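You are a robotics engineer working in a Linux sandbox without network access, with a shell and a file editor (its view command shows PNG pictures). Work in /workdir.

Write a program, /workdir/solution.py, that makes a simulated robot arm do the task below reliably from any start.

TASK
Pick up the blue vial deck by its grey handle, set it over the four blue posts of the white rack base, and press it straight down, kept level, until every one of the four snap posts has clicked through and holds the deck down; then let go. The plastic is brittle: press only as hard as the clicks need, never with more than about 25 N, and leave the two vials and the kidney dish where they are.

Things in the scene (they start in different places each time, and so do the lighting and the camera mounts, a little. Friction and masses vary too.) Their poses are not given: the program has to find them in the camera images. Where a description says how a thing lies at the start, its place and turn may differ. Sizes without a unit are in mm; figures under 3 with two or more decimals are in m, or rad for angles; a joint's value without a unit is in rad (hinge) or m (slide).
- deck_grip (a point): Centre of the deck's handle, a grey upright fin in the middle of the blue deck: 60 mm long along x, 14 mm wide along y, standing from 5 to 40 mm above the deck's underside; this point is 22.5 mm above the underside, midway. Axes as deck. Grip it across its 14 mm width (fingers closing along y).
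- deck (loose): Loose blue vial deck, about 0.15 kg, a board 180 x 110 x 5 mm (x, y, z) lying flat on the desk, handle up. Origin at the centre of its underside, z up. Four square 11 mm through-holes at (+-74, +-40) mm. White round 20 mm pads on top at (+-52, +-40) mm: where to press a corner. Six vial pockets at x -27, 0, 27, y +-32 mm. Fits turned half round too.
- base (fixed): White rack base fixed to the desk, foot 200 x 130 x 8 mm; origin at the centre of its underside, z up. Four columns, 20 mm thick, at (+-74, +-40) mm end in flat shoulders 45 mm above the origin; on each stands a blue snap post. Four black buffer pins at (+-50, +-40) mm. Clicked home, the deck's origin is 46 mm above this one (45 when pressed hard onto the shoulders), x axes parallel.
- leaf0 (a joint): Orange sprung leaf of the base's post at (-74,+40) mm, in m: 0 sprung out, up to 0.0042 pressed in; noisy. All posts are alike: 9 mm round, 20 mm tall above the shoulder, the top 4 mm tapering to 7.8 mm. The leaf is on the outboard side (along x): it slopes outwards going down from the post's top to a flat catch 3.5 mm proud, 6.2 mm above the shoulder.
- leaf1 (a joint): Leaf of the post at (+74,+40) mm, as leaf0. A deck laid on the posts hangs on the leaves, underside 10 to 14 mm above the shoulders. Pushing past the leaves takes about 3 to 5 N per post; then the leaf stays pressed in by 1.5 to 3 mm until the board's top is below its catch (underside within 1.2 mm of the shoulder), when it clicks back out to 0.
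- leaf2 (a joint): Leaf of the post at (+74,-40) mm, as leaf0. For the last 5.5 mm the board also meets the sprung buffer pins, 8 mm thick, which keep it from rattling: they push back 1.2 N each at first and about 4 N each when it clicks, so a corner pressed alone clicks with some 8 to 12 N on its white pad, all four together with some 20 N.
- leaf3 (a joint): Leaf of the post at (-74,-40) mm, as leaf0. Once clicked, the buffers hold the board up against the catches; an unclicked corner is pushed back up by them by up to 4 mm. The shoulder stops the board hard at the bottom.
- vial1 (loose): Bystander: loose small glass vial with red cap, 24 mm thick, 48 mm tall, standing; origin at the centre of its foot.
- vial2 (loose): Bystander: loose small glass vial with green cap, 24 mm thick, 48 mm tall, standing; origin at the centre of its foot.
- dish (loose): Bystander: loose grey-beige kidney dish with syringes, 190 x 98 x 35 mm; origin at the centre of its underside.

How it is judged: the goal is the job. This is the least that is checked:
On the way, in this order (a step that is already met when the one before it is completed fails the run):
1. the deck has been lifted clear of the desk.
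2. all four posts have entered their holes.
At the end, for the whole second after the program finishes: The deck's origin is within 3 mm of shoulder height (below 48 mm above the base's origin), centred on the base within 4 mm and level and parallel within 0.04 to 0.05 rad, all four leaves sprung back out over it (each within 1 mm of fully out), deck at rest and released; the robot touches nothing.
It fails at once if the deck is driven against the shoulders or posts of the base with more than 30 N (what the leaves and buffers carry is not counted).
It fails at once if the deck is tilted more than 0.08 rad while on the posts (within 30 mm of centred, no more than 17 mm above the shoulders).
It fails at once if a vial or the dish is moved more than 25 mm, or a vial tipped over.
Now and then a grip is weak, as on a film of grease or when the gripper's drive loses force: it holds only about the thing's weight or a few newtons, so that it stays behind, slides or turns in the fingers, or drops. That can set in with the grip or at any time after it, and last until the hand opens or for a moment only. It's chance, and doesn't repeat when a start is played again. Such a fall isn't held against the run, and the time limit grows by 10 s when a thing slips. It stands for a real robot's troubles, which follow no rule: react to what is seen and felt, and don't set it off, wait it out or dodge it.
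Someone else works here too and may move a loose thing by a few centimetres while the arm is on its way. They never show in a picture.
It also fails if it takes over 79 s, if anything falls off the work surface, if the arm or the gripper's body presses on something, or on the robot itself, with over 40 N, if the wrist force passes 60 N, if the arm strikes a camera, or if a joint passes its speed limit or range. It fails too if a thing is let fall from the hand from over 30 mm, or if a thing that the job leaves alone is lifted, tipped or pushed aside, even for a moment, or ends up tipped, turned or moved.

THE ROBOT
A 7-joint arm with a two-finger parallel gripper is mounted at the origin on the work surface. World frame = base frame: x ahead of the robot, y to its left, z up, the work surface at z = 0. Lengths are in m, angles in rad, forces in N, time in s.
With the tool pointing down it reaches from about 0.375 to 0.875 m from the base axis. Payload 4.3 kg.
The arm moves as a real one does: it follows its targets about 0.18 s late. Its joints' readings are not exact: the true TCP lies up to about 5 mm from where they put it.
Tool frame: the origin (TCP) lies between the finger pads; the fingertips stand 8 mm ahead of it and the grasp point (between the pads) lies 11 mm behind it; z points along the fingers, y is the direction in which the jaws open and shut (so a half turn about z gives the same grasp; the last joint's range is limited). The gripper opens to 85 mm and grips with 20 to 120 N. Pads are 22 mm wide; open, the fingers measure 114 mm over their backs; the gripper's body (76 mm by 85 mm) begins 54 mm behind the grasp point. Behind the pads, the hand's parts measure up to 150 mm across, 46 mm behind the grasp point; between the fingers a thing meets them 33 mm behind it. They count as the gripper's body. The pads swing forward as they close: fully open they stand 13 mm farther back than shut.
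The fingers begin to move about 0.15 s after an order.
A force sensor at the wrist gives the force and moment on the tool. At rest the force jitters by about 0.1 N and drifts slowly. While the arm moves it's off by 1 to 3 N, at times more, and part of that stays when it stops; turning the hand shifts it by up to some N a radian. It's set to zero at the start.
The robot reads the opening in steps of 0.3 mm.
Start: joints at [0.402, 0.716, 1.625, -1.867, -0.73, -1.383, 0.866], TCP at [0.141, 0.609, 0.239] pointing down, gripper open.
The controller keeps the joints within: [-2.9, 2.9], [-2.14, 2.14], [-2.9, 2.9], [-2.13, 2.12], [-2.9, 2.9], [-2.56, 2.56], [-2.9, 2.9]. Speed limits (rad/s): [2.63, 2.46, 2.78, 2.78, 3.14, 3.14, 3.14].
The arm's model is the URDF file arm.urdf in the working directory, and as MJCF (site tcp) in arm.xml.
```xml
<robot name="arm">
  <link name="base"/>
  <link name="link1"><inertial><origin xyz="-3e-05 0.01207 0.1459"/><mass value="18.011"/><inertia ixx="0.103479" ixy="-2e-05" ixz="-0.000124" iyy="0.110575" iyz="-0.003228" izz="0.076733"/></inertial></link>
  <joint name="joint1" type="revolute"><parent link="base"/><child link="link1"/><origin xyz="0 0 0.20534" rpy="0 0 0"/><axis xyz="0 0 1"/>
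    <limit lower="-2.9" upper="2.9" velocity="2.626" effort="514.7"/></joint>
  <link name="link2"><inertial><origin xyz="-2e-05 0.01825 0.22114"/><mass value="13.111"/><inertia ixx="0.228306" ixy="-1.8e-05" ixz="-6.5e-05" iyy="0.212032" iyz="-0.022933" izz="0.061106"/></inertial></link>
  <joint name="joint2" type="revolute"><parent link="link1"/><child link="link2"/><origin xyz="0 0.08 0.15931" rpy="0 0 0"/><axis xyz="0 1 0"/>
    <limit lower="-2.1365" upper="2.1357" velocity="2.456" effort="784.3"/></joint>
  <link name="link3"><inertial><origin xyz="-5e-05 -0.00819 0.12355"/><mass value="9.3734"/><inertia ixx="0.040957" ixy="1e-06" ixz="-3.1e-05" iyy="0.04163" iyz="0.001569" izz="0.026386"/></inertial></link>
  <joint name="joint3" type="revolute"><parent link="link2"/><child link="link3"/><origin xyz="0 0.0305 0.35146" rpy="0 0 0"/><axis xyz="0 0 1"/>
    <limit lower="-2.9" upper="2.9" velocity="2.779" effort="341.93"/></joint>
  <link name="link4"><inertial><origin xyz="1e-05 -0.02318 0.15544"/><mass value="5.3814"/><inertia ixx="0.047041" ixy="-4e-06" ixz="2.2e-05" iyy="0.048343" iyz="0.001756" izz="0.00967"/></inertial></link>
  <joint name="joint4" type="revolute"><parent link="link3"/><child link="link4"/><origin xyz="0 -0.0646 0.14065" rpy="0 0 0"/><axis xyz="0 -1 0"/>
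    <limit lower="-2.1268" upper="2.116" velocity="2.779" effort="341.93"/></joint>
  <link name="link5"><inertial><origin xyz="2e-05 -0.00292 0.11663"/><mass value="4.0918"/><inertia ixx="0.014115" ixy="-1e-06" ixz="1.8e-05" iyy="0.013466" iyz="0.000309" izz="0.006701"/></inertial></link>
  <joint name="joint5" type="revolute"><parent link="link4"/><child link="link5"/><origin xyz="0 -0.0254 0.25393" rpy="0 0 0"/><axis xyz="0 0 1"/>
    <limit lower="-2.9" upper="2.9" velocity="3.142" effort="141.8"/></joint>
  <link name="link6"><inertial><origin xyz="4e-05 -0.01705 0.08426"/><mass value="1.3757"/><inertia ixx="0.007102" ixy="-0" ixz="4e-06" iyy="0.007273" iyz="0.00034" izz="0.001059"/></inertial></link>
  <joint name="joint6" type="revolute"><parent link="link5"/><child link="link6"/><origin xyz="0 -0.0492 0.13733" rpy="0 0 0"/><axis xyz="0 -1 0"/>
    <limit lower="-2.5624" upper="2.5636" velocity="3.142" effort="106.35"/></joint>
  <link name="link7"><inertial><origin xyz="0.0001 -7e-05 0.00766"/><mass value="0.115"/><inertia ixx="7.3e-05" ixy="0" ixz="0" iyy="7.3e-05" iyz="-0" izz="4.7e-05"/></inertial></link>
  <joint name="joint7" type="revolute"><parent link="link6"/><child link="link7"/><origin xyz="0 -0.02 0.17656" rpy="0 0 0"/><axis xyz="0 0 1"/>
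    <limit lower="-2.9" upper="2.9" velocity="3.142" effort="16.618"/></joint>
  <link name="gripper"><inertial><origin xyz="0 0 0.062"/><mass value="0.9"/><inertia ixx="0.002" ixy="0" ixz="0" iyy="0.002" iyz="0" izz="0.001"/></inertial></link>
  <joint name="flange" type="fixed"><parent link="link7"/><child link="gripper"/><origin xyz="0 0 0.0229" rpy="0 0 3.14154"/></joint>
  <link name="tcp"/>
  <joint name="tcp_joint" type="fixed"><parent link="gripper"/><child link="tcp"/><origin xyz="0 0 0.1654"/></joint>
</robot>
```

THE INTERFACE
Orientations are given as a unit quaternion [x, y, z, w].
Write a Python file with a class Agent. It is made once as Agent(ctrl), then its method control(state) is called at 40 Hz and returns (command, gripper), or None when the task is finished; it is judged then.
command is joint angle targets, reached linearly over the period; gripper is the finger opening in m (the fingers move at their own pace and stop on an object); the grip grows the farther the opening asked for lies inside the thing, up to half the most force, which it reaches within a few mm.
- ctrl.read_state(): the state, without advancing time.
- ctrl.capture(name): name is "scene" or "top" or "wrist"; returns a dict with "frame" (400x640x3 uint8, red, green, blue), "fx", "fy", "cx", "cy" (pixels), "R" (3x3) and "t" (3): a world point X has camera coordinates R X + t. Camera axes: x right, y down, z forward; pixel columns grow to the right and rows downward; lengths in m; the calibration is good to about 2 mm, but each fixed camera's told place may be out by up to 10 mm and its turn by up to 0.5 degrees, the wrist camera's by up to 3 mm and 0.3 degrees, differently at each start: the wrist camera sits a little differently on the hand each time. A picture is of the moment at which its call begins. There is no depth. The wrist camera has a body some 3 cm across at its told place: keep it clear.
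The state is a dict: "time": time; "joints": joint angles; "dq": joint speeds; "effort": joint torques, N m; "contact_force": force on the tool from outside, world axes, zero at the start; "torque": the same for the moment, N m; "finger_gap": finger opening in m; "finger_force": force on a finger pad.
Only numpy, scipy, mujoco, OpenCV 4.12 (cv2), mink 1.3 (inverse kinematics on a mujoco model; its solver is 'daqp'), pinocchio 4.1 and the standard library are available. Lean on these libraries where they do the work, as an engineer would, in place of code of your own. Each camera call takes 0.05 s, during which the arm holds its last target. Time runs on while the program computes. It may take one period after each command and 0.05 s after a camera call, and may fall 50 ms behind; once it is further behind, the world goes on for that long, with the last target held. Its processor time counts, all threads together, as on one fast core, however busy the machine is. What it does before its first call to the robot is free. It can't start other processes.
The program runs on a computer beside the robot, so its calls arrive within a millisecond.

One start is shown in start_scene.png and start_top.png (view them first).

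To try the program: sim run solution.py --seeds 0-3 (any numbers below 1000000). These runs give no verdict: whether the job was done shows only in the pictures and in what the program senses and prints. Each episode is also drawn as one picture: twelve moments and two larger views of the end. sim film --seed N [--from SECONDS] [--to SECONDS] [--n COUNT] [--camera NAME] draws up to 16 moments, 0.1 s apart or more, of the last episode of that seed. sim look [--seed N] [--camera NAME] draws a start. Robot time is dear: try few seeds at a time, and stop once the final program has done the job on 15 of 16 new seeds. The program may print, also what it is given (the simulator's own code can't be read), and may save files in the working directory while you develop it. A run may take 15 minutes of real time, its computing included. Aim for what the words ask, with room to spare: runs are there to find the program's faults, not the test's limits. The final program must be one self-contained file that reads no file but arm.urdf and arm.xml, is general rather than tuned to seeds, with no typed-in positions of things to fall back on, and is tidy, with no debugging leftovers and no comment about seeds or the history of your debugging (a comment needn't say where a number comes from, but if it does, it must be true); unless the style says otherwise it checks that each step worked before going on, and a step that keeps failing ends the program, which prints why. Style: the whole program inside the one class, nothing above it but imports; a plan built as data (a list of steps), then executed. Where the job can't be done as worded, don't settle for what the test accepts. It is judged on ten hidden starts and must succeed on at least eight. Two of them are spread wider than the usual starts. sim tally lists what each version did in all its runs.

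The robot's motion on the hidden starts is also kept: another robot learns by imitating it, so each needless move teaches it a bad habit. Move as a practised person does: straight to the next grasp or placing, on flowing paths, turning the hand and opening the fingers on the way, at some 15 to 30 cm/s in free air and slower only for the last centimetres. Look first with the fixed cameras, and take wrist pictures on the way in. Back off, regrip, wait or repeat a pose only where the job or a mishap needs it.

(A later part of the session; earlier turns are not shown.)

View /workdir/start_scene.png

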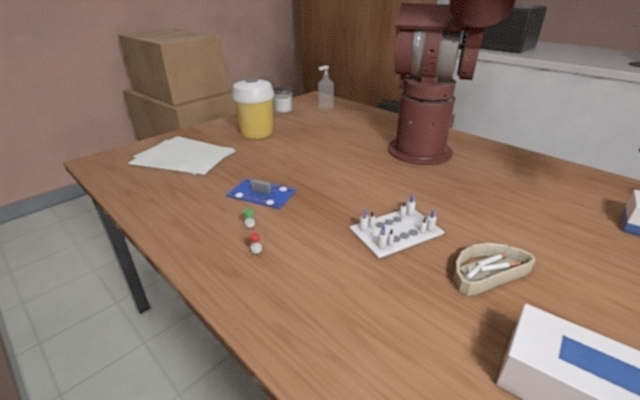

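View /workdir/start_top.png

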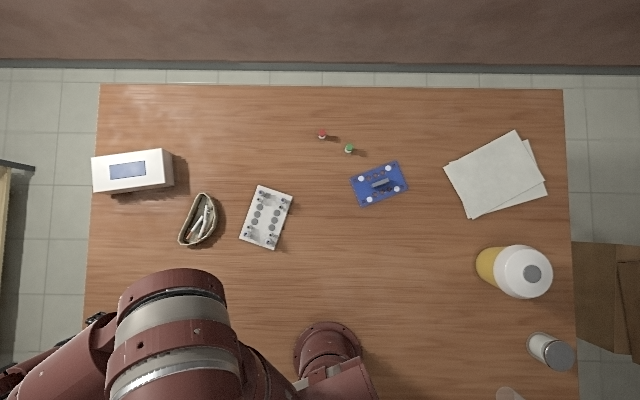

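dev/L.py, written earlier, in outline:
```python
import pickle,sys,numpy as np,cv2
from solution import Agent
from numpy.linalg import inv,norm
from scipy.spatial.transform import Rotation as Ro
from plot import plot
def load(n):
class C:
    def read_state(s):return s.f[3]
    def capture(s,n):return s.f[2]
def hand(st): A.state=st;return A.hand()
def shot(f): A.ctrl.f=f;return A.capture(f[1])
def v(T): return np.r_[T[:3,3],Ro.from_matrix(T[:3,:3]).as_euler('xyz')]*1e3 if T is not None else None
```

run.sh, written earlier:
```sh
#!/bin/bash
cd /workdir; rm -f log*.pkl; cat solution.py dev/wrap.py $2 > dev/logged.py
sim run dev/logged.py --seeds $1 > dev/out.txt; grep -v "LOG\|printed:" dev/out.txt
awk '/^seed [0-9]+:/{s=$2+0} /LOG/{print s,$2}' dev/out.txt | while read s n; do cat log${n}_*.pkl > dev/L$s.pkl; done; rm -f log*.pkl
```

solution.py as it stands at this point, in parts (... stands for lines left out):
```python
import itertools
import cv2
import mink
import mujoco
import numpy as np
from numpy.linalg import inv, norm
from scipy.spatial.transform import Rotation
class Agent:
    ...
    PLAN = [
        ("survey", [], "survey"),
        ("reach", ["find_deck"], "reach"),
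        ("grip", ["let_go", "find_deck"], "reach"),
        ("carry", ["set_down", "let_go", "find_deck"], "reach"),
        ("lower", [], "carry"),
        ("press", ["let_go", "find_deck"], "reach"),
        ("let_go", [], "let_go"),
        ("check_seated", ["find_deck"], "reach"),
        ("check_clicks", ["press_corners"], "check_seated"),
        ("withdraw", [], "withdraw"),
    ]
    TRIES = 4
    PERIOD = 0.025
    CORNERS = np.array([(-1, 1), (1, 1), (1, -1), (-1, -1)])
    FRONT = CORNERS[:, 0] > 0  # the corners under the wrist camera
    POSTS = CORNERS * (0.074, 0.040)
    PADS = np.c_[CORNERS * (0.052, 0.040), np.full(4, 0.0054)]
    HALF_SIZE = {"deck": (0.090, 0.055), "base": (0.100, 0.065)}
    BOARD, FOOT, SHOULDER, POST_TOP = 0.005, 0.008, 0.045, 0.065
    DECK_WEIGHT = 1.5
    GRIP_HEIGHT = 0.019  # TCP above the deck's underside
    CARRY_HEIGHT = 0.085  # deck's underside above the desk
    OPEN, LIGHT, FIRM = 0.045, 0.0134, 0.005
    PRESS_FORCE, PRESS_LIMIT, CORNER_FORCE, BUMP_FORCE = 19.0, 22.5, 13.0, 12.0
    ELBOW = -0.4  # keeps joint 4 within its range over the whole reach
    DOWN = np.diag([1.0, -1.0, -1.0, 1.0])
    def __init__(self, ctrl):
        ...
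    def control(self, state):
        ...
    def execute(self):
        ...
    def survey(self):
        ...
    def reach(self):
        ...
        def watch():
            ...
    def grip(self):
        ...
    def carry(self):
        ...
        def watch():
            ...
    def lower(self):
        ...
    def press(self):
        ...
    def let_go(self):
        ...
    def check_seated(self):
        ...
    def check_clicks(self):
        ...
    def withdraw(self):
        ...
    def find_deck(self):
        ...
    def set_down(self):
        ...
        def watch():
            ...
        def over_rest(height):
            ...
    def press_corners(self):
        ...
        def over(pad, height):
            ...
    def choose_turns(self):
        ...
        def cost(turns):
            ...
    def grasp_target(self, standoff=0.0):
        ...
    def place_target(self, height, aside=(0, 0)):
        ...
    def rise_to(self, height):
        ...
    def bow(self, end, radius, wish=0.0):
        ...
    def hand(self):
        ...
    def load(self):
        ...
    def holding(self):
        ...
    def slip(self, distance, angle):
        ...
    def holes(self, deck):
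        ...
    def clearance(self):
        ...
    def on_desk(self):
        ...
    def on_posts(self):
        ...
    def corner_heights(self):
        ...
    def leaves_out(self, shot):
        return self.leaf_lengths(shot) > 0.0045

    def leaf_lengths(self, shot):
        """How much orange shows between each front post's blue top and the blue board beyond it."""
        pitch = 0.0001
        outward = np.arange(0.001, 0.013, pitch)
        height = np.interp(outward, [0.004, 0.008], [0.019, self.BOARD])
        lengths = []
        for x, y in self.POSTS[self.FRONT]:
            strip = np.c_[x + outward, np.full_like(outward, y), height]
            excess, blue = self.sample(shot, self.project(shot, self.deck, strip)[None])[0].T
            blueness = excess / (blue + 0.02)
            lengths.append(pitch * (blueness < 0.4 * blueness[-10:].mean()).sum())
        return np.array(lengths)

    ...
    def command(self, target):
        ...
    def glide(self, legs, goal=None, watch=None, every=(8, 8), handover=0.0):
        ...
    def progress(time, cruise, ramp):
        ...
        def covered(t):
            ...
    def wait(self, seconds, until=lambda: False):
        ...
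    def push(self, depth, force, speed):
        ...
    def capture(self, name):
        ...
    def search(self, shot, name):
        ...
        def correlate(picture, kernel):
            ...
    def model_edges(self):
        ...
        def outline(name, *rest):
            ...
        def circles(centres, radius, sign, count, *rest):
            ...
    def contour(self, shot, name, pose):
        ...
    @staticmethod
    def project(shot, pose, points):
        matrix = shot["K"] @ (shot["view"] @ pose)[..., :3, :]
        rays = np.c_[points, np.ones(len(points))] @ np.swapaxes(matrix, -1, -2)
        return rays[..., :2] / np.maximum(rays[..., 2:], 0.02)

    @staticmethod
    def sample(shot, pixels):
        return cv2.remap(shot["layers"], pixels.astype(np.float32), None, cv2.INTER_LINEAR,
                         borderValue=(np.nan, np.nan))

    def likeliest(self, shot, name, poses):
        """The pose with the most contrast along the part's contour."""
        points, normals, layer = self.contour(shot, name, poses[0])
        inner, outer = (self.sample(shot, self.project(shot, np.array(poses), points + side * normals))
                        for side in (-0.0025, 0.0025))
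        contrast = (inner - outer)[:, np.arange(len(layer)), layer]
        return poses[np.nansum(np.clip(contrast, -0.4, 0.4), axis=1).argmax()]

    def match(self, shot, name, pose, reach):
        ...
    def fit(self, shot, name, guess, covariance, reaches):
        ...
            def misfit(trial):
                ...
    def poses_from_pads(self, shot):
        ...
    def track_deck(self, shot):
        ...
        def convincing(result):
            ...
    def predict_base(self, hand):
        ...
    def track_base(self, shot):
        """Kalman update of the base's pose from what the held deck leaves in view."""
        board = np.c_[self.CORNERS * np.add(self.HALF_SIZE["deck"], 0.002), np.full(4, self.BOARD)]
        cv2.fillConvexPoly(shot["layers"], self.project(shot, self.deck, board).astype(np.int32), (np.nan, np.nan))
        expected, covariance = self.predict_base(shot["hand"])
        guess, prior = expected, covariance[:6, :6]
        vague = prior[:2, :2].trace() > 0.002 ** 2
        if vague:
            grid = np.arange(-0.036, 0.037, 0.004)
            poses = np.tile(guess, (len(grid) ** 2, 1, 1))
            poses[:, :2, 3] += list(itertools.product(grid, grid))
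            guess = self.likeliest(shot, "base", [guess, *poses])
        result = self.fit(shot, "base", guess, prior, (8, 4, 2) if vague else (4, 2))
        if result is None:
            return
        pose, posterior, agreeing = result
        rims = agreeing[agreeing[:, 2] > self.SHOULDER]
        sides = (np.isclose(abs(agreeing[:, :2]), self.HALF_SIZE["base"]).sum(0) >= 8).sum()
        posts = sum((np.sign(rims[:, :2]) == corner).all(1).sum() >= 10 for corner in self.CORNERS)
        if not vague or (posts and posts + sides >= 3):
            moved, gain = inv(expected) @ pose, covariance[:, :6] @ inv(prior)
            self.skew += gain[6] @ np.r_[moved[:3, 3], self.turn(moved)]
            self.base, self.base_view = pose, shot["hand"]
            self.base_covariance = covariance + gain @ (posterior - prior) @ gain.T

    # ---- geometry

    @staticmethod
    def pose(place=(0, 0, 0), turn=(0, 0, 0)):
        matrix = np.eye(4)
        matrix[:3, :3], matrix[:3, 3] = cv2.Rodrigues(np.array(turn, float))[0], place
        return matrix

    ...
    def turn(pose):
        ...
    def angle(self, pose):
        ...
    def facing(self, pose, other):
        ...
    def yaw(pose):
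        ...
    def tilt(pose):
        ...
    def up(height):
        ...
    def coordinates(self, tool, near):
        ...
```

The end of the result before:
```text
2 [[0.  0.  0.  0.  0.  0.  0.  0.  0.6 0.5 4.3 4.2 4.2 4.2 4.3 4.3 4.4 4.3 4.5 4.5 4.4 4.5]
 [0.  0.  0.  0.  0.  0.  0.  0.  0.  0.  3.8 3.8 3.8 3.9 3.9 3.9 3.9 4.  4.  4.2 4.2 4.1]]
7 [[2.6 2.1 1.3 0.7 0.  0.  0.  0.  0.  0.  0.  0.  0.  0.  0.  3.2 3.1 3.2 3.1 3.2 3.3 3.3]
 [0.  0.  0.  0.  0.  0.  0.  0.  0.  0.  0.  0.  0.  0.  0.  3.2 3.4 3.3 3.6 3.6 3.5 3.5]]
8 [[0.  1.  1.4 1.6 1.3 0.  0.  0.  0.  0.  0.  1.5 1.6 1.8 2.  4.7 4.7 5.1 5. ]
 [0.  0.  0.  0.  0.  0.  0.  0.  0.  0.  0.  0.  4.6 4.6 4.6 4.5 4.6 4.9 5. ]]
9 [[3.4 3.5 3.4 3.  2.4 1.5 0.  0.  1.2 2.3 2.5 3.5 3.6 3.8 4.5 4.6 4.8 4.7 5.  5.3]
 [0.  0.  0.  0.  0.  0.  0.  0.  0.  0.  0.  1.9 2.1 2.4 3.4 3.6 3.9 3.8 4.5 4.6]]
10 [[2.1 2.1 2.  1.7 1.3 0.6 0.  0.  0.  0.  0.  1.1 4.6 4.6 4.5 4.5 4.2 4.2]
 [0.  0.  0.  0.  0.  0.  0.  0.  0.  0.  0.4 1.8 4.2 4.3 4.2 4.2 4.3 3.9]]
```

```bash
cd /workdir; sed -i 's/leaf_lengths(shot) > 0.0045/leaf_lengths(shot) > 0.0027/' solution.py; dev/run.sh 9-12
cat > dev/sum.py <<'E'
from L import *
rows=[];P=[]
for n in sys.argv[1:]:
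    S,F=load(n);D={s[0]['time']:s for s in S};A.held=None
    import itertools
    print(n,' '.join('%s@%.1f(%.0f)'%(k,g[0][0]['time'],max(s[0]['contact_force'][2] for s in g)) for k,g in((k,list(g)) for k,g in itertools.groupby(S,lambda s:s[3]))))
    Z=[s for s in S if s[3] in('lower','press')]
    if not Z: continue
    t=np.array([s[0]['time'] for s in Z]);rel=np.array([v(inv(s[4]['base'])@hand(s[0])@s[4]['held']) for s in Z]);f=np.array([s[4]['base'][:3,:3].T@s[0]['contact_force'] for s in Z]);f-=f[5:15].mean(0)
    P.append((n+' F xyz, gap',t-t[0],np.c_[f,np.clip(rel[:,2]-45,-5,25)]))
    te=t[np.argmax(rel[:,2]<45+15.5)];o=[]
    fe=min([f for f in F if f[0] in D],key=lambda f:abs(f[0]-te))
    for f,T in((fe,D[fe[0]][4]['deck']),(F[-2],S[-3][4]['deck']),(F[-1],S[-1][4]['deck'])):
        A.deck=T;sh=shot(f);A.track_deck(sh)
        for y in(.04,-.04):
            X,Y=np.mgrid[.088:.06405:-.0001,y+.008:y-.00795:-.0001]
            uv=A.project(sh,A.deck,np.c_[X.ravel(),Y.ravel(),X.ravel()*0+.005]).reshape(*X.shape,2).astype(np.float32)
            im=cv2.remap(sh['frame'],uv,None,cv2.INTER_CUBIC)[...,::-1].copy();im[85,:15]=im[85,-15:]=255
            if f is fe: cv2.circle(im,(80,140),39,(0,255,0))
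            o.append(im)
    rows.append(np.hstack(o));cv2.putText(rows[-1],n,(4,20),0,.7,(255,255,255),2)
if len(rows)%2: rows.append(rows[0]*0)
plot(P,W=1920,H=180);cv2.imwrite('a.png',np.vstack([np.hstack(rows[i:i+2]) for i in range(0,len(rows),2)]+[cv2.imread('a.png')]))
E
python3 dev/sum.py 9 10 11 12
```

View /workdir/a.png

```text
seed 9: ran (20.97 s, 0.12 s of it while the program computed)
  peaks (forces smoothed over 0.04 s; joint_speed as a share of its limit): {'wrist_N': 22.38, 'joint_speed': 0.29}; upsets: ['deck was moved 22 mm at 3.4 s']
    Pressed with 19.5 N.
    Corners sprang back by [1.1 0.6 0.5 0.9] mm.
    The deck is clicked home.
    END 18.3 skew -9.1
    TRUTH leaf_lengths front [6.  5.6] rear True [4.  4.1] holes [-0.32  0.63  2.32] [2.6 2.2 2.1 2.4]
seed 10: ran (19.86 s, 0.11 s of it while the program computed)
  peaks (forces smoothed over 0.04 s; joint_speed as a share of its limit): {'wrist_N': 18.94, 'joint_speed': 0.37}
    Pressed with 19.5 N.
    Corners sprang back by [1.2 1.2 1.4 1.4] mm.
    The deck is clicked home.
    END 17.1 skew -8.0
    TRUTH leaf_lengths front [4.5 4.4] rear True [4.4 4.8] holes [-0.05  0.48  2.52] [2.4 2.7 2.6 2.3]
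seed 11: ran (59.48 s, 0.12 s of it while the program computed)
  peaks (forces smoothed over 0.04 s; joint_speed as a share of its limit): {'wrist_N': 33.1, 'joint_speed': 0.37}
    Pressed with 23.0 N.
    Corners sprang back by [0.4 0.6 0.9 0.7] mm.
    15.5 s, check_clicks: 2 of the posts may not have clicked
    Corners sprang back by [0.7 inf inf 0.8] mm.
    31.3 s, check_clicks: 1 of the posts may not have clicked
    Corners sprang back by [0.6 inf inf 0.8] mm.
    40.2 s, check_clicks: 2 of the posts may not have clicked
    Corners sprang back by [0.7 inf inf 0.6] mm.
    56.8 s, check_clicks: 2 of the posts may not have clicked
    Giving up: check_clicks failed 4 times.
    END 56.8 skew -5.5
    TRUTH leaf_lengths front [2.6 0. ] rear True [4.6 4.6] holes [0.74 0.71 2.78] [2.6 3.6 3.  2. ]
seed 12: ran (19.74 s, 0.14 s of it while the program computed)
  peaks (forces smoothed over 0.04 s; joint_speed as a share of its limit): {'wrist_N': 19.59, 'joint_speed': 0.6}
    Pressed with 20.2 N.
    Corners sprang back by [1.3 0.6 1.1 1.8] mm.
    The deck is clicked home.
    END 17.1 skew -4.6
    TRUTH leaf_lengths front [5.5 5.1] rear True [4.  3.5] holes [0.64 0.61 1.62] [1.5 1.5 1.8 1.7]
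seed 9 drawn, picture: /workdir/pics/film_14_9.png
seed 10 drawn, picture: /workdir/pics/film_14_10.png
seed 11 drawn, picture: /workdir/pics/film_14_11.png
seed 12 drawn, picture: /workdir/pics/film_14_12.png
4 run
9 survey@0.0(0) reach@0.2(1) grip@4.8(4) carry@5.3(10) lower@8.7(2) press@11.5(17) let_go@17.1(18) check_seated@17.3(0) check_clicks@17.5(0) withdraw@17.6(1) @18.3(1)
10 survey@0.0(0) reach@0.2(1) grip@4.0(1) carry@4.4(9) lower@8.1(-0) press@11.1(19) let_go@15.8(19) check_seated@16.1(0) check_clicks@16.2(0) withdraw@16.4(1) @17.1(1)
11 survey@0.0(0) reach@0.2(1) grip@4.0(2) carry@4.5(11) lower@7.5(3) press@10.3(22) let_go@14.9(22) check_seated@15.2(1) check_clicks@15.3(0) press_corners@15.5(14) check_seated@31.0(0) check_clicks@31.2(-0) press_corners@31.3(14) check_seated@39.9(1) check_clicks@40.1(-0) press_corners@40.2(22) check_seated@56.5(1) check_clicks@56.7(0) @56.8(1)
12 survey@0.0(0) reach@0.2(1) grip@4.4(6) carry@4.8(10) lower@7.5(-1) press@10.5(18) let_go@15.8(19) check_seated@16.1(1) check_clicks@16.3(0) withdraw@16.4(1) @17.1(1)
```

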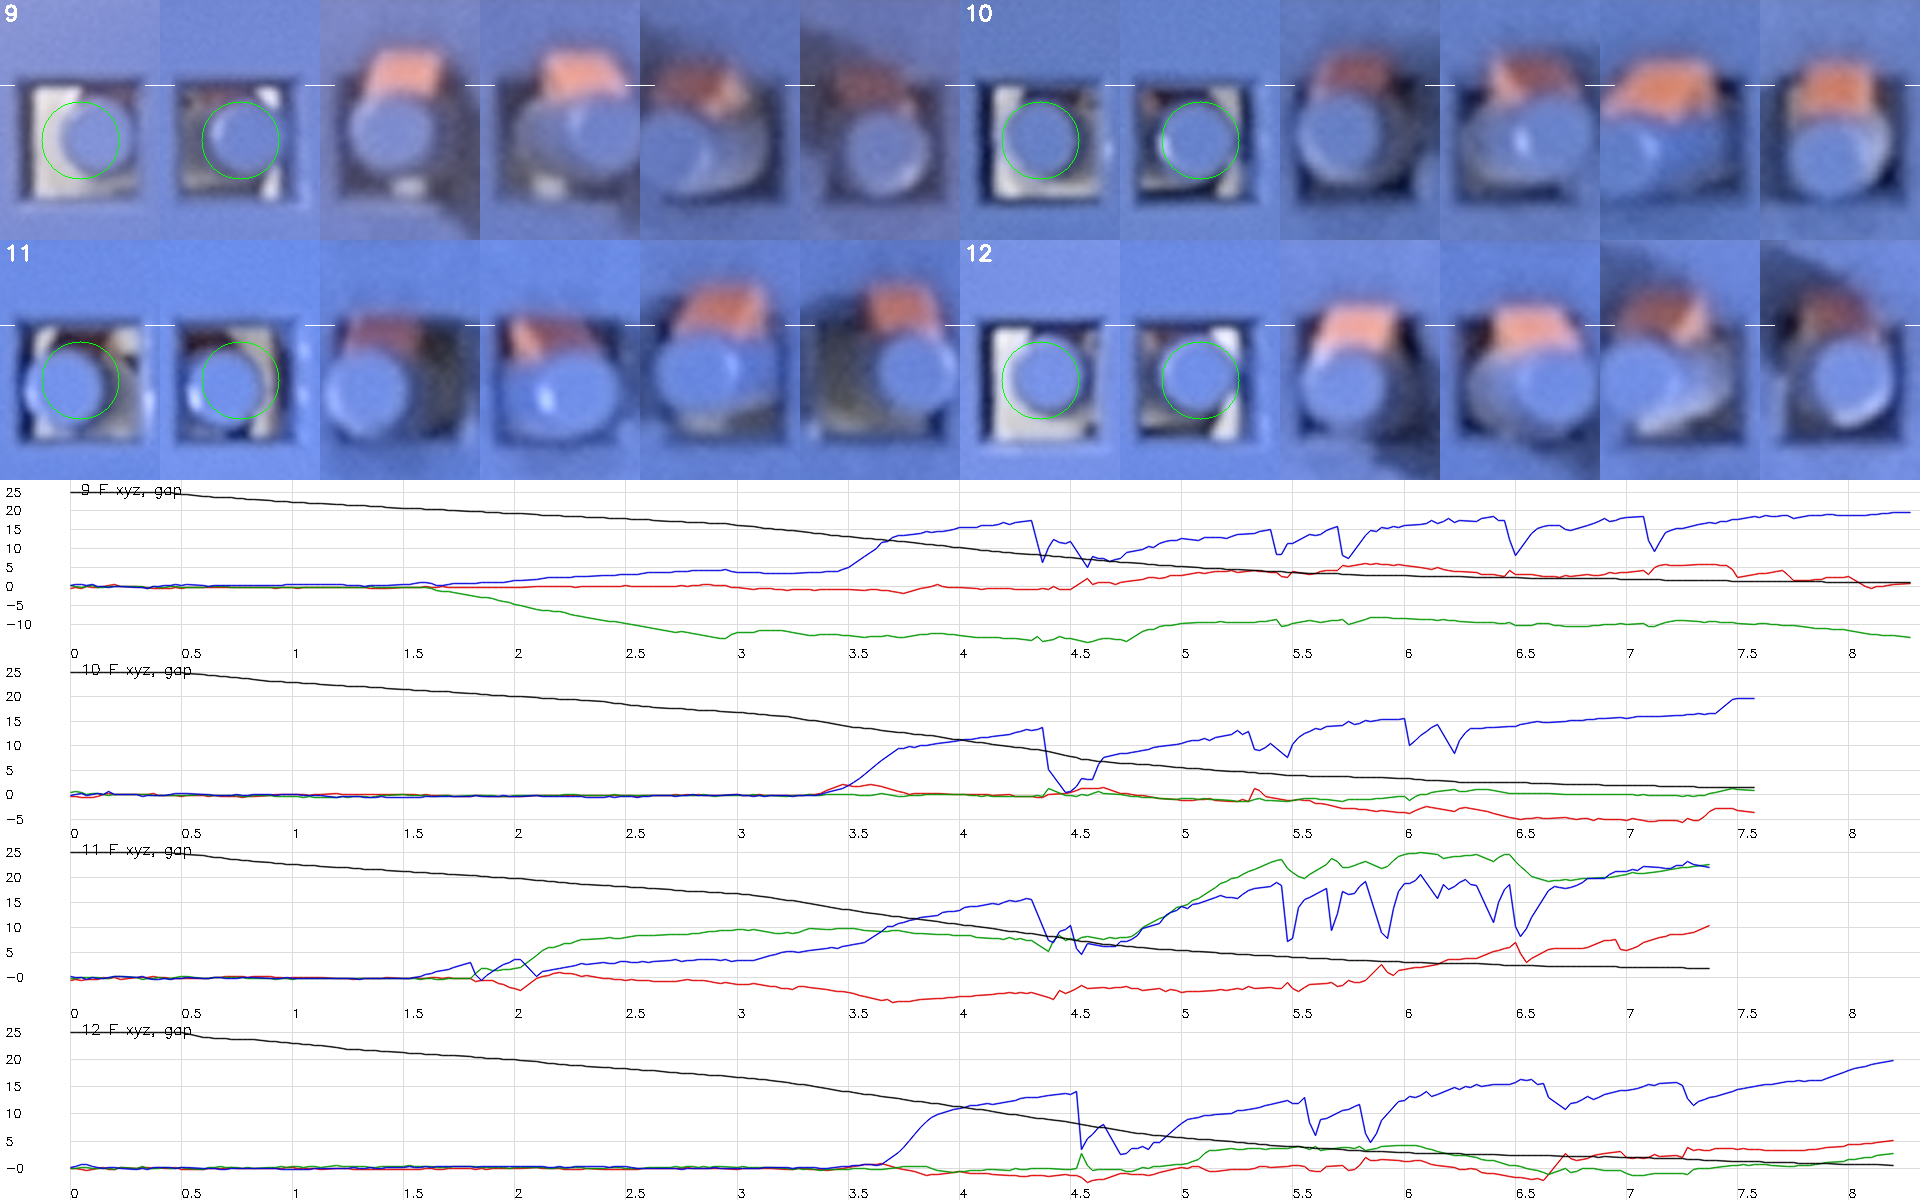

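```bash
cd /workdir; cat > dev/t6.py <<'E'
from L import *
rows=[]
for n in sys.argv[1:]:
    S,F=load(n);D={s[0]['time']:s for s in S};A.held=None;o=[]
    I=[f for f in F if f[0] in D and D[f[0]][3] in('carry','lower','press')]
    rel=np.array([v(inv(D[f[0]][4]['base'])@D[f[0]][4]['deck']) for f in I]);g=np.where(norm(rel[:,:2],axis=1)<6,rel[:,2]-45,99)
    for G in(36,30,25,22.5,20,15):
        k=abs(g-G).argmin();f=I[k];e=D[f[0]][4];sh=shot(f)
        for y in(.04,-.04):
            X,Y=np.mgrid[.082:.06605:-.0001,y+.008:y-.00795:-.0001]
            uv=A.project(sh,e['base'],np.c_[X.ravel(),Y.ravel(),X.ravel()*0+.065]).reshape(*X.shape,2).astype(np.float32)
            im=cv2.remap(sh['frame'],uv,None,cv2.INTER_CUBIC)[...,::-1].copy();im[79:82,79:82]=(0,255,0);cv2.putText(im,'%s %.1f'%(n,g[k]),(2,12),0,.45,(255,255,255));o.append(im)
    rows.append(np.hstack(o))
cv2.imwrite('b.png',np.vstack(rows))
E
python3 dev/t6.py 2 7 8 9 10 11 12; python3 - <<'E'
import sys;sys.path.insert(0,'dev')
from L import *
S,F=load(11);D={s[0]['time']:s for s in S}
for f in F:
    if f[0] in D and f[0]>13.5: e=D[f[0]][4];A.base=e['base'];print('%.1f'%f[0],D[f[0]][3],A.holes(e['deck']).mean(0)*1e3,A.holes(e['deck'])[:,2]*1e3)
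for s in S[::10]:
    if 19<s[0]['time']<30 and s[0]['contact_force'][2]>1: print('%.1f'%s[0]['time'],hand(s[0])[2,3]*1e3,s[0]['contact_force'])
E
```

View /workdir/b.png

```text
13.5 press [0.17 0.55 3.07] [3.24 3.52 2.9  2.62]
13.8 press [0.11 0.56 2.77] [2.94 3.09 2.6  2.45]
14.0 press [0.17 0.55 2.4 ] [2.2  2.98 2.61 1.83]
14.3 press [0.18 0.59 2.29] [1.99 2.85 2.58 1.73]
14.5 press [0.18 0.58 2.1 ] [1.89 2.7  2.31 1.5 ]
14.8 press [0.15 0.56 1.99] [1.78 2.65 2.2  1.34]
14.8 press [0.14 0.57 1.93] [1.75 2.62 2.1  1.24]
14.9 let_go [0.13 0.56 1.86] [1.62 2.6  2.1  1.12]
15.2 check_seated [0.86 0.7  2.56] [2.13 3.23 2.99 1.89]
15.3 check_seated [0.84 0.71 2.52] [1.94 3.19 3.09 1.85]
15.3 check_clicks [0.88 0.65 2.62] [2.21 3.34 3.03 1.89]
31.1 check_seated [0.17 1.24 2.76] [2.31 3.32 3.21 2.21]
31.1 check_seated [0.75 0.91 2.85] [2.5  3.79 3.2  1.92]
31.2 check_clicks [0.88 0.74 2.75] [2.26 3.57 3.24 1.92]
40.0 check_seated [0.23 1.29 2.73] [2.18 3.41 3.28 2.05]
40.0 check_seated [0.65 1.01 2.7 ] [2.21 3.34 3.19 2.05]
40.1 check_clicks [0.93 0.73 2.87] [2.57 3.91 3.17 1.83]
56.5 check_seated [0.21 1.26 2.68] [2.19 3.3  3.17 2.06]
56.6 check_seated [0.71 0.94 2.75] [2.44 3.68 3.06 1.83]
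56.7 check_clicks [0.98 0.74 2.9 ] [2.82 4.1  2.97 1.69]
56.8  [0.74 0.71 2.78] [2.58 3.6  2.97 1.95]
58.1  [ 0.49 -0.71  2.35] [2.49 1.83 2.21 2.86]
19.5 60.33938402584982 [-2.32  3.67  3.23]
19.8 59.992759764449815 [-3.44  3.77  7.96]
20.0 59.75183074184398 [-3.96  3.66  8.61]
20.3 59.52914136198434 [-4.27  3.81  9.05]
20.5 59.32549028484574 [-4.57  3.77  9.24]
20.8 59.062941463711105 [-4.76  3.73  7.87]
21.0 58.847719207306746 [-5.22  4.04  9.5 ]
21.3 58.66166558617489 [-5.4   4.16 10.32]
21.5 58.478257255249716 [-5.71  4.1  10.41]
21.8 58.28821807626042 [-6.13  4.   10.44]
22.0 58.0901886416946 [-6.25  3.8   9.01]
22.3 57.953367956435436 [-6.66  4.21 13.31]
22.5 57.95798954331682 [-7.23  4.59 13.35]
22.8 57.975404979977384 [-7.41  4.37 12.62]
26.8 60.316725309945085 [-2.37  3.36  3.24]
27.0 60.02006777088226 [-3.57  3.65  7.99]
27.3 59.77728730667817 [-4.05  3.58  8.98]
27.5 59.58717764922375 [-4.46  3.61  9.24]
27.8 59.37545304220945 [-4.74  3.53  9.45]
28.0 59.16778399937789 [-4.97  3.45  9.4 ]
28.3 58.91847760579708 [-5.13  3.34  9.24]
28.5 58.75056393208819 [-5.59  3.47 10.15]
28.8 58.569642446364895 [-5.95  3.41 10.64]
29.0 58.40159368312175 [-6.04  3.36 10.86]
29.3 58.2004336640159 [-6.3   3.47 10.98]
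29.5 57.98614047665754 [-6.33  3.19 10.11]
29.8 57.947845909847196 [-6.61  3.75 13.1 ]
```

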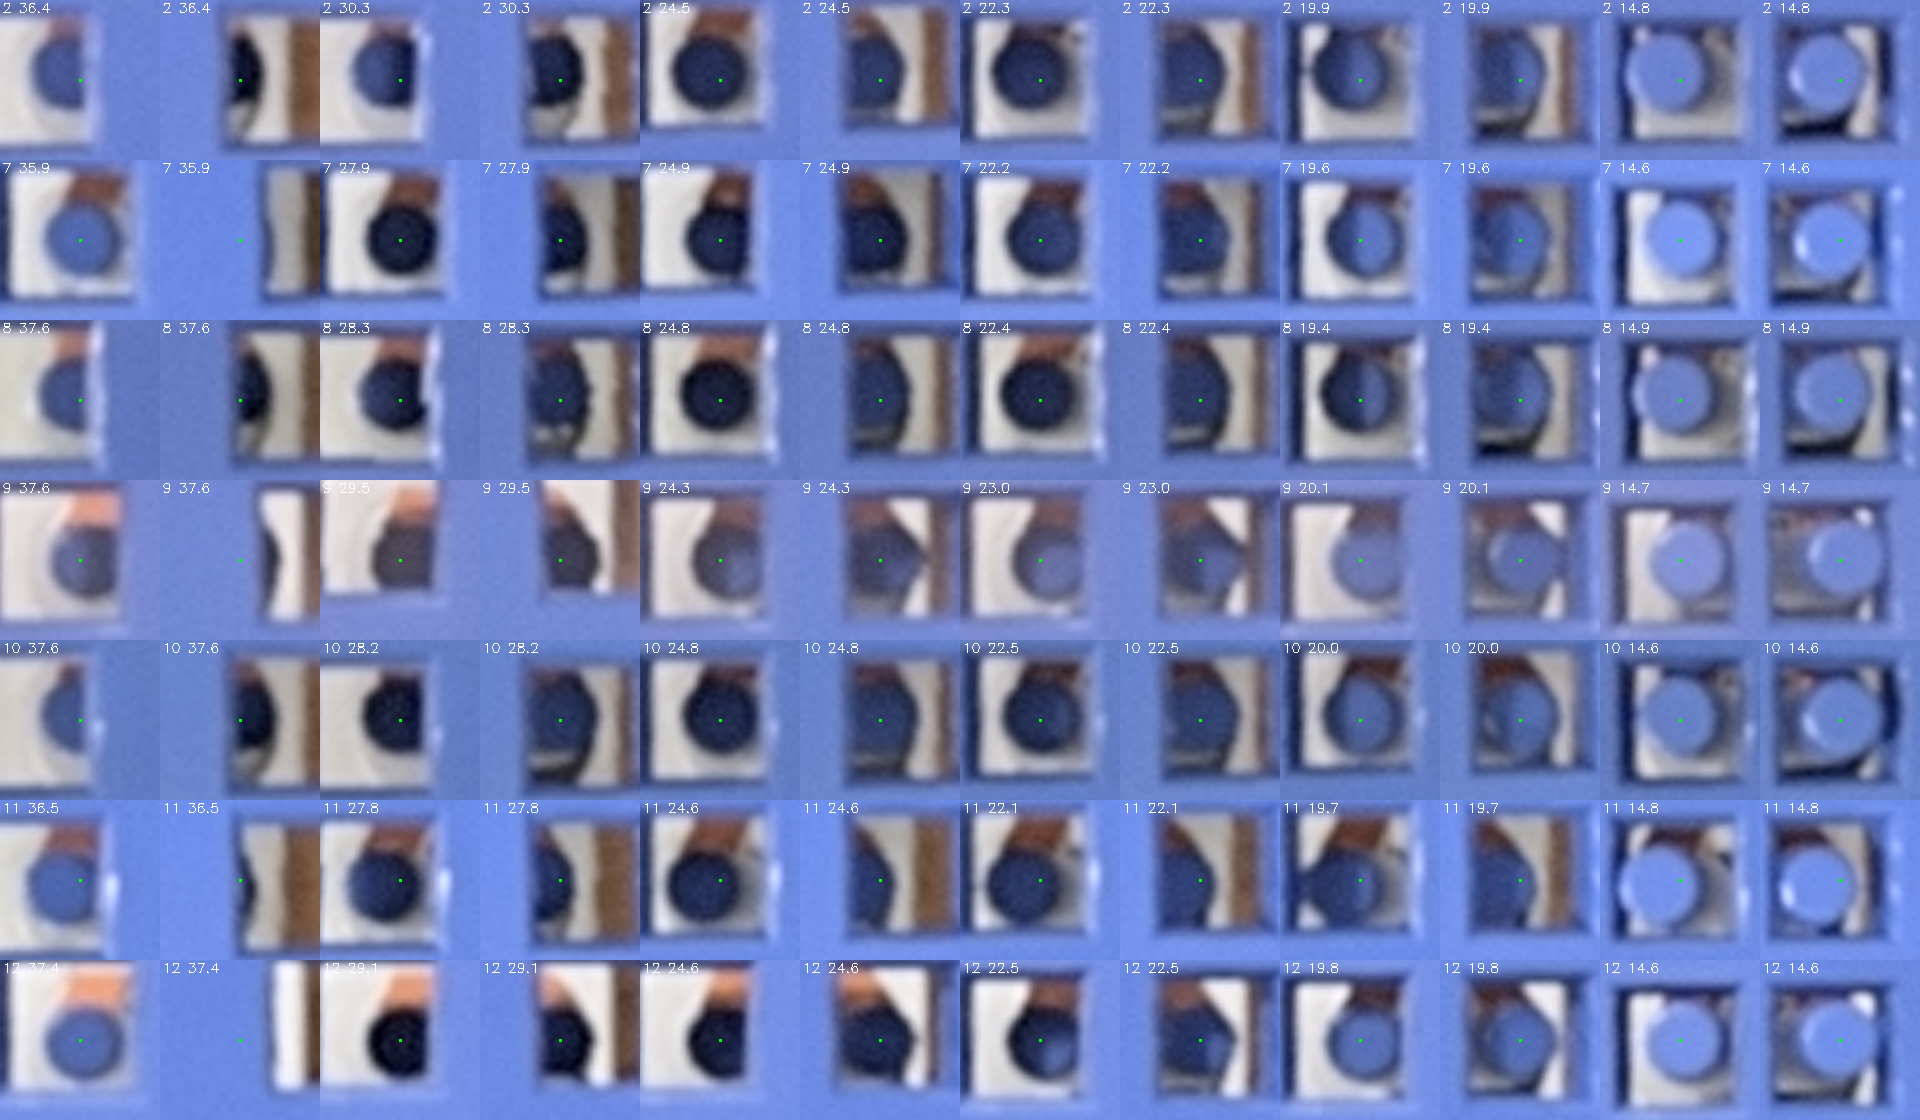

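```bash
cd /workdir; python3 - <<'E'
exec(open('dev/ed.py').read())
rep('''    # ---- geometry
''','''    def sight_posts(self, shot):
        """Shift the base's pose to where the two front posts show through their holes, as dark discs."""
        gap = self.holes(self.deck)[:, 2].mean()
        if abs(self.holes(self.deck)[:, :2]).max() > 0.005 or not 0.021 < gap < 0.034:
            return
        darkness = shot["layers"][..., 0] - shot["layers"][..., 1]
        openings = np.zeros((2, *darkness.shape), np.uint8)
        for (mask, height), post in itertools.product(zip(openings, (0, self.BOARD)), self.POSTS[self.FRONT]):
            hole = self.project(shot, self.deck, np.c_[post + 0.005 * self.CORNERS, np.full(4, height)])
            cv2.fillConvexPoly(mask, hole.round().astype(np.int32), 1)
        darkness[~openings.all(0)] = np.nan
        edges = self.edges["base"]
        rims = edges[(edges[:, 4] == self.POST_TOP) & (edges[:, 0] > 0)]
        shifts = self.shifted(self.base, 0.0033, 0.00015)
        inner, outer = (self.sample(darkness, self.project(shot, shifts, np.c_[rims[:, :2] + side * rims[:, 2:4],
                                                                               rims[:, 4]]))
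                        for side in (-0.0006, 0.0006))
        scores = np.nansum((inner - outer) / (0.2 - inner - outer), axis=1)
        if scores.max() > 5:
            self.base = self.base + 0.6 * (shifts[scores.argmax()] - self.base)
        return scores.max(), shifts[scores.argmax()]

    # ---- geometry

    @staticmethod
    def shifted(pose, extent, pitch):
        """Copies of a pose on a level grid around it."""
        grid = np.arange(-extent, extent + pitch / 2, pitch)
        poses = np.tile(pose, (len(grid) ** 2, 1, 1))
        poses[:, :2, 3] += list(itertools.product(grid, grid))
        return poses
''')
rep('''            grid = np.arange(-0.036, 0.037, 0.004)
            poses = np.tile(guess, (len(grid) ** 2, 1, 1))
            poses[:, :2, 3] += list(itertools.product(grid, grid))
            guess = self.likeliest(shot, "base", [guess, *poses])''','''            guess = self.likeliest(shot, "base", [guess, *self.shifted(guess, 0.036, 0.004)])''')
rep('''    def sample(shot, pixels):
        return cv2.remap(shot["layers"], pixels.astype(np.float32), None, cv2.INTER_LINEAR,
                         borderValue=(np.nan, np.nan))''','''    def sample(image, pixels):
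        return cv2.remap(image, pixels.astype(np.float32), None, cv2.INTER_LINEAR, borderValue=(np.nan, np.nan))''')
s=s.replace("self.sample(shot, ",'self.sample(shot["layers"], ')
save()
E
cat > dev/t7.py <<'E'
from L import *
import time
for n in sys.argv[1:]:
    S,F=load(n);D={s[0]['time']:s for s in S};o=[]
    for f in F:
        if f[0] in D and D[f[0]][3] in('carry','lower'):
            e=D[f[0]][4];A.deck,A.base=e['deck'],e['base'];sh=shot(f);t=time.time();r=A.sight_posts(sh)
            if r: dt=time.time()-t;o.append('g%.0f s%.0f %s'%(A.holes(A.deck)[:,2].mean()*1e3,r[0],v(inv(e['base'])@r[1])[:2]))
    print(n,'%.0fms'%(dt*1e3),*o,sep=' | ')
E
python3 dev/t7.py 2 7 8 9 10 11 12; for s in 9 11; do python3 dev/L.py $s 4 9 | grep carry | tail -10| sed 's/deck.*base//'; done
```

```text
2 | 13ms | g30 s21 [0.97 1.3 ]
7 | 7ms | g28 s22 [0.37 0.39] | g25 s18 [0.7  0.94] | g24 s16 [ 0.65 -0.16] | g23 s21 [0.26 0.21] | g22 s21 [ 0.18 -0.11] | g21 s19 [ 0.18 -0.11]
8 | 7ms | g28 s22 [0.74 0.61] | g25 s26 [0.68 0.31] | g23 s28 [0.68 0.31] | g22 s27 [0.65 0.17] | g22 s26 [0.97 0.25]
9 | 7ms | g29 s12 [ 0.09 -0.32] | g24 s17 [-0.15 -0.73] | g23 s15 [-0.12 -0.59] | g22 s13 [-0.12 -0.59]
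10 | 7ms | g28 s22 [-0. -0.] | g25 s25 [ 0.47 -0.01] | g23 s25 [0.43 0.13] | g23 s25 [ 0.47 -0.01] | g22 s22 [ 0.33 -0.06]
11 | 7ms | g28 s25 [-0.38  2.11] | g25 s19 [-0.52  2.06] | g23 s18 [-0.52  2.06] | g22 s17 [-0.47  1.92] | g21 s16 [-0.41  1.78]
12 | 7ms | g29 s18 [-0.72 -0.2 ] | g25 s18 [0.72 0.2 ] | g24 s26 [-0.  0.] | g22 s24 [-0.14 -0.04] | g21 s23 [-0.39 -0.27]
16 7.00 carry [561.35 -37.06 105.72]  [545.   250.     0.     0.     0.   196.35] 13.0 60.4
17 7.17 carry [559.11   0.24 105.71]  [545.   250.     0.     0.     0.   196.35] 13.0 60.4
18 7.35 carry [557.01  37.47 105.7 ]  [545.   250.     0.     0.     0.   196.35] 13.0 60.4
19 7.53 carry [552.99  76.79 105.71]  [534.6  239.55   0.26   1.39  -3.23 205.25] 13.0 60.4
20 7.70 carry [550.42 116.44 106.42]  [534.12 239.2    0.37   1.39  -3.83 204.96] 13.0 60.4
21 7.88 carry [545.8  153.6  106.48]  [533.54 238.88   0.34   0.69  -3.87 205.61] 13.0 60.4
22 8.05 carry [539.07 188.54 106.62]  [533.24 238.68   0.31   0.19  -3.8  206.15] 13.0 60.4
23 8.22 carry [535.17 218.84 106.76]  [533.02 238.42   0.34  -0.01  -3.92 206.34] 13.0 60.4
24 8.40 carry [533.7  236.49 105.24]  [533.02 238.42   0.34  -0.01  -3.92 206.34] 13.0 60.4
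25 8.57 carry [532.15 240.01 102.5 ]  [533.02 238.42   0.34  -0.01  -3.92 206.34] 13.0 60.4
15 5.80 carry [522.92  76.35 104.19]  [ 600.  -190.     0.     0.     0.  -392.7] 13.0 60.5
16 5.97 carry [534.09  37.43 104.28]  [ 600.  -190.     0.     0.     0.  -392.7] 13.0 60.5
17 6.15 carry [545.28  -1.93 104.38]  [ 600.  -190.     0.     0.     0.  -392.7] 13.0 60.5
18 6.33 carry [556.38 -40.71 104.38]  [ 600.23 -198.88   -0.09   -6.95   -2.78 -395.34] 13.0 60.5
19 6.50 carry [567.54 -79.52 104.39]  [ 600.72 -198.79   -0.24   -6.54   -2.77 -395.04] 13.0 60.6
20 6.67 carry [ 578.91 -119.99  104.27]  [ 601.41 -198.48   -0.24   -6.17   -2.78 -394.46] 13.0 60.6
21 6.85 carry [ 589.67 -157.95  103.88]  [ 600.55 -198.39   -1.63   -9.99   -0.94 -391.2 ] 13.0 60.6
22 7.03 carry [ 597.49 -184.07  103.42]  [ 600.55 -198.39   -1.63   -9.99   -0.94 -391.2 ] 13.0 60.6
23 7.20 carry [ 601.3  -193.81  102.38]  [ 600.55 -198.39   -1.63   -9.99   -0.94 -391.2 ] 13.0 60.6
24 7.38 carry [ 600.66 -194.6    99.07]  [ 600.55 -198.39   -1.63   -9.99   -0.94 -391.2 ] 13.0 60.5
```

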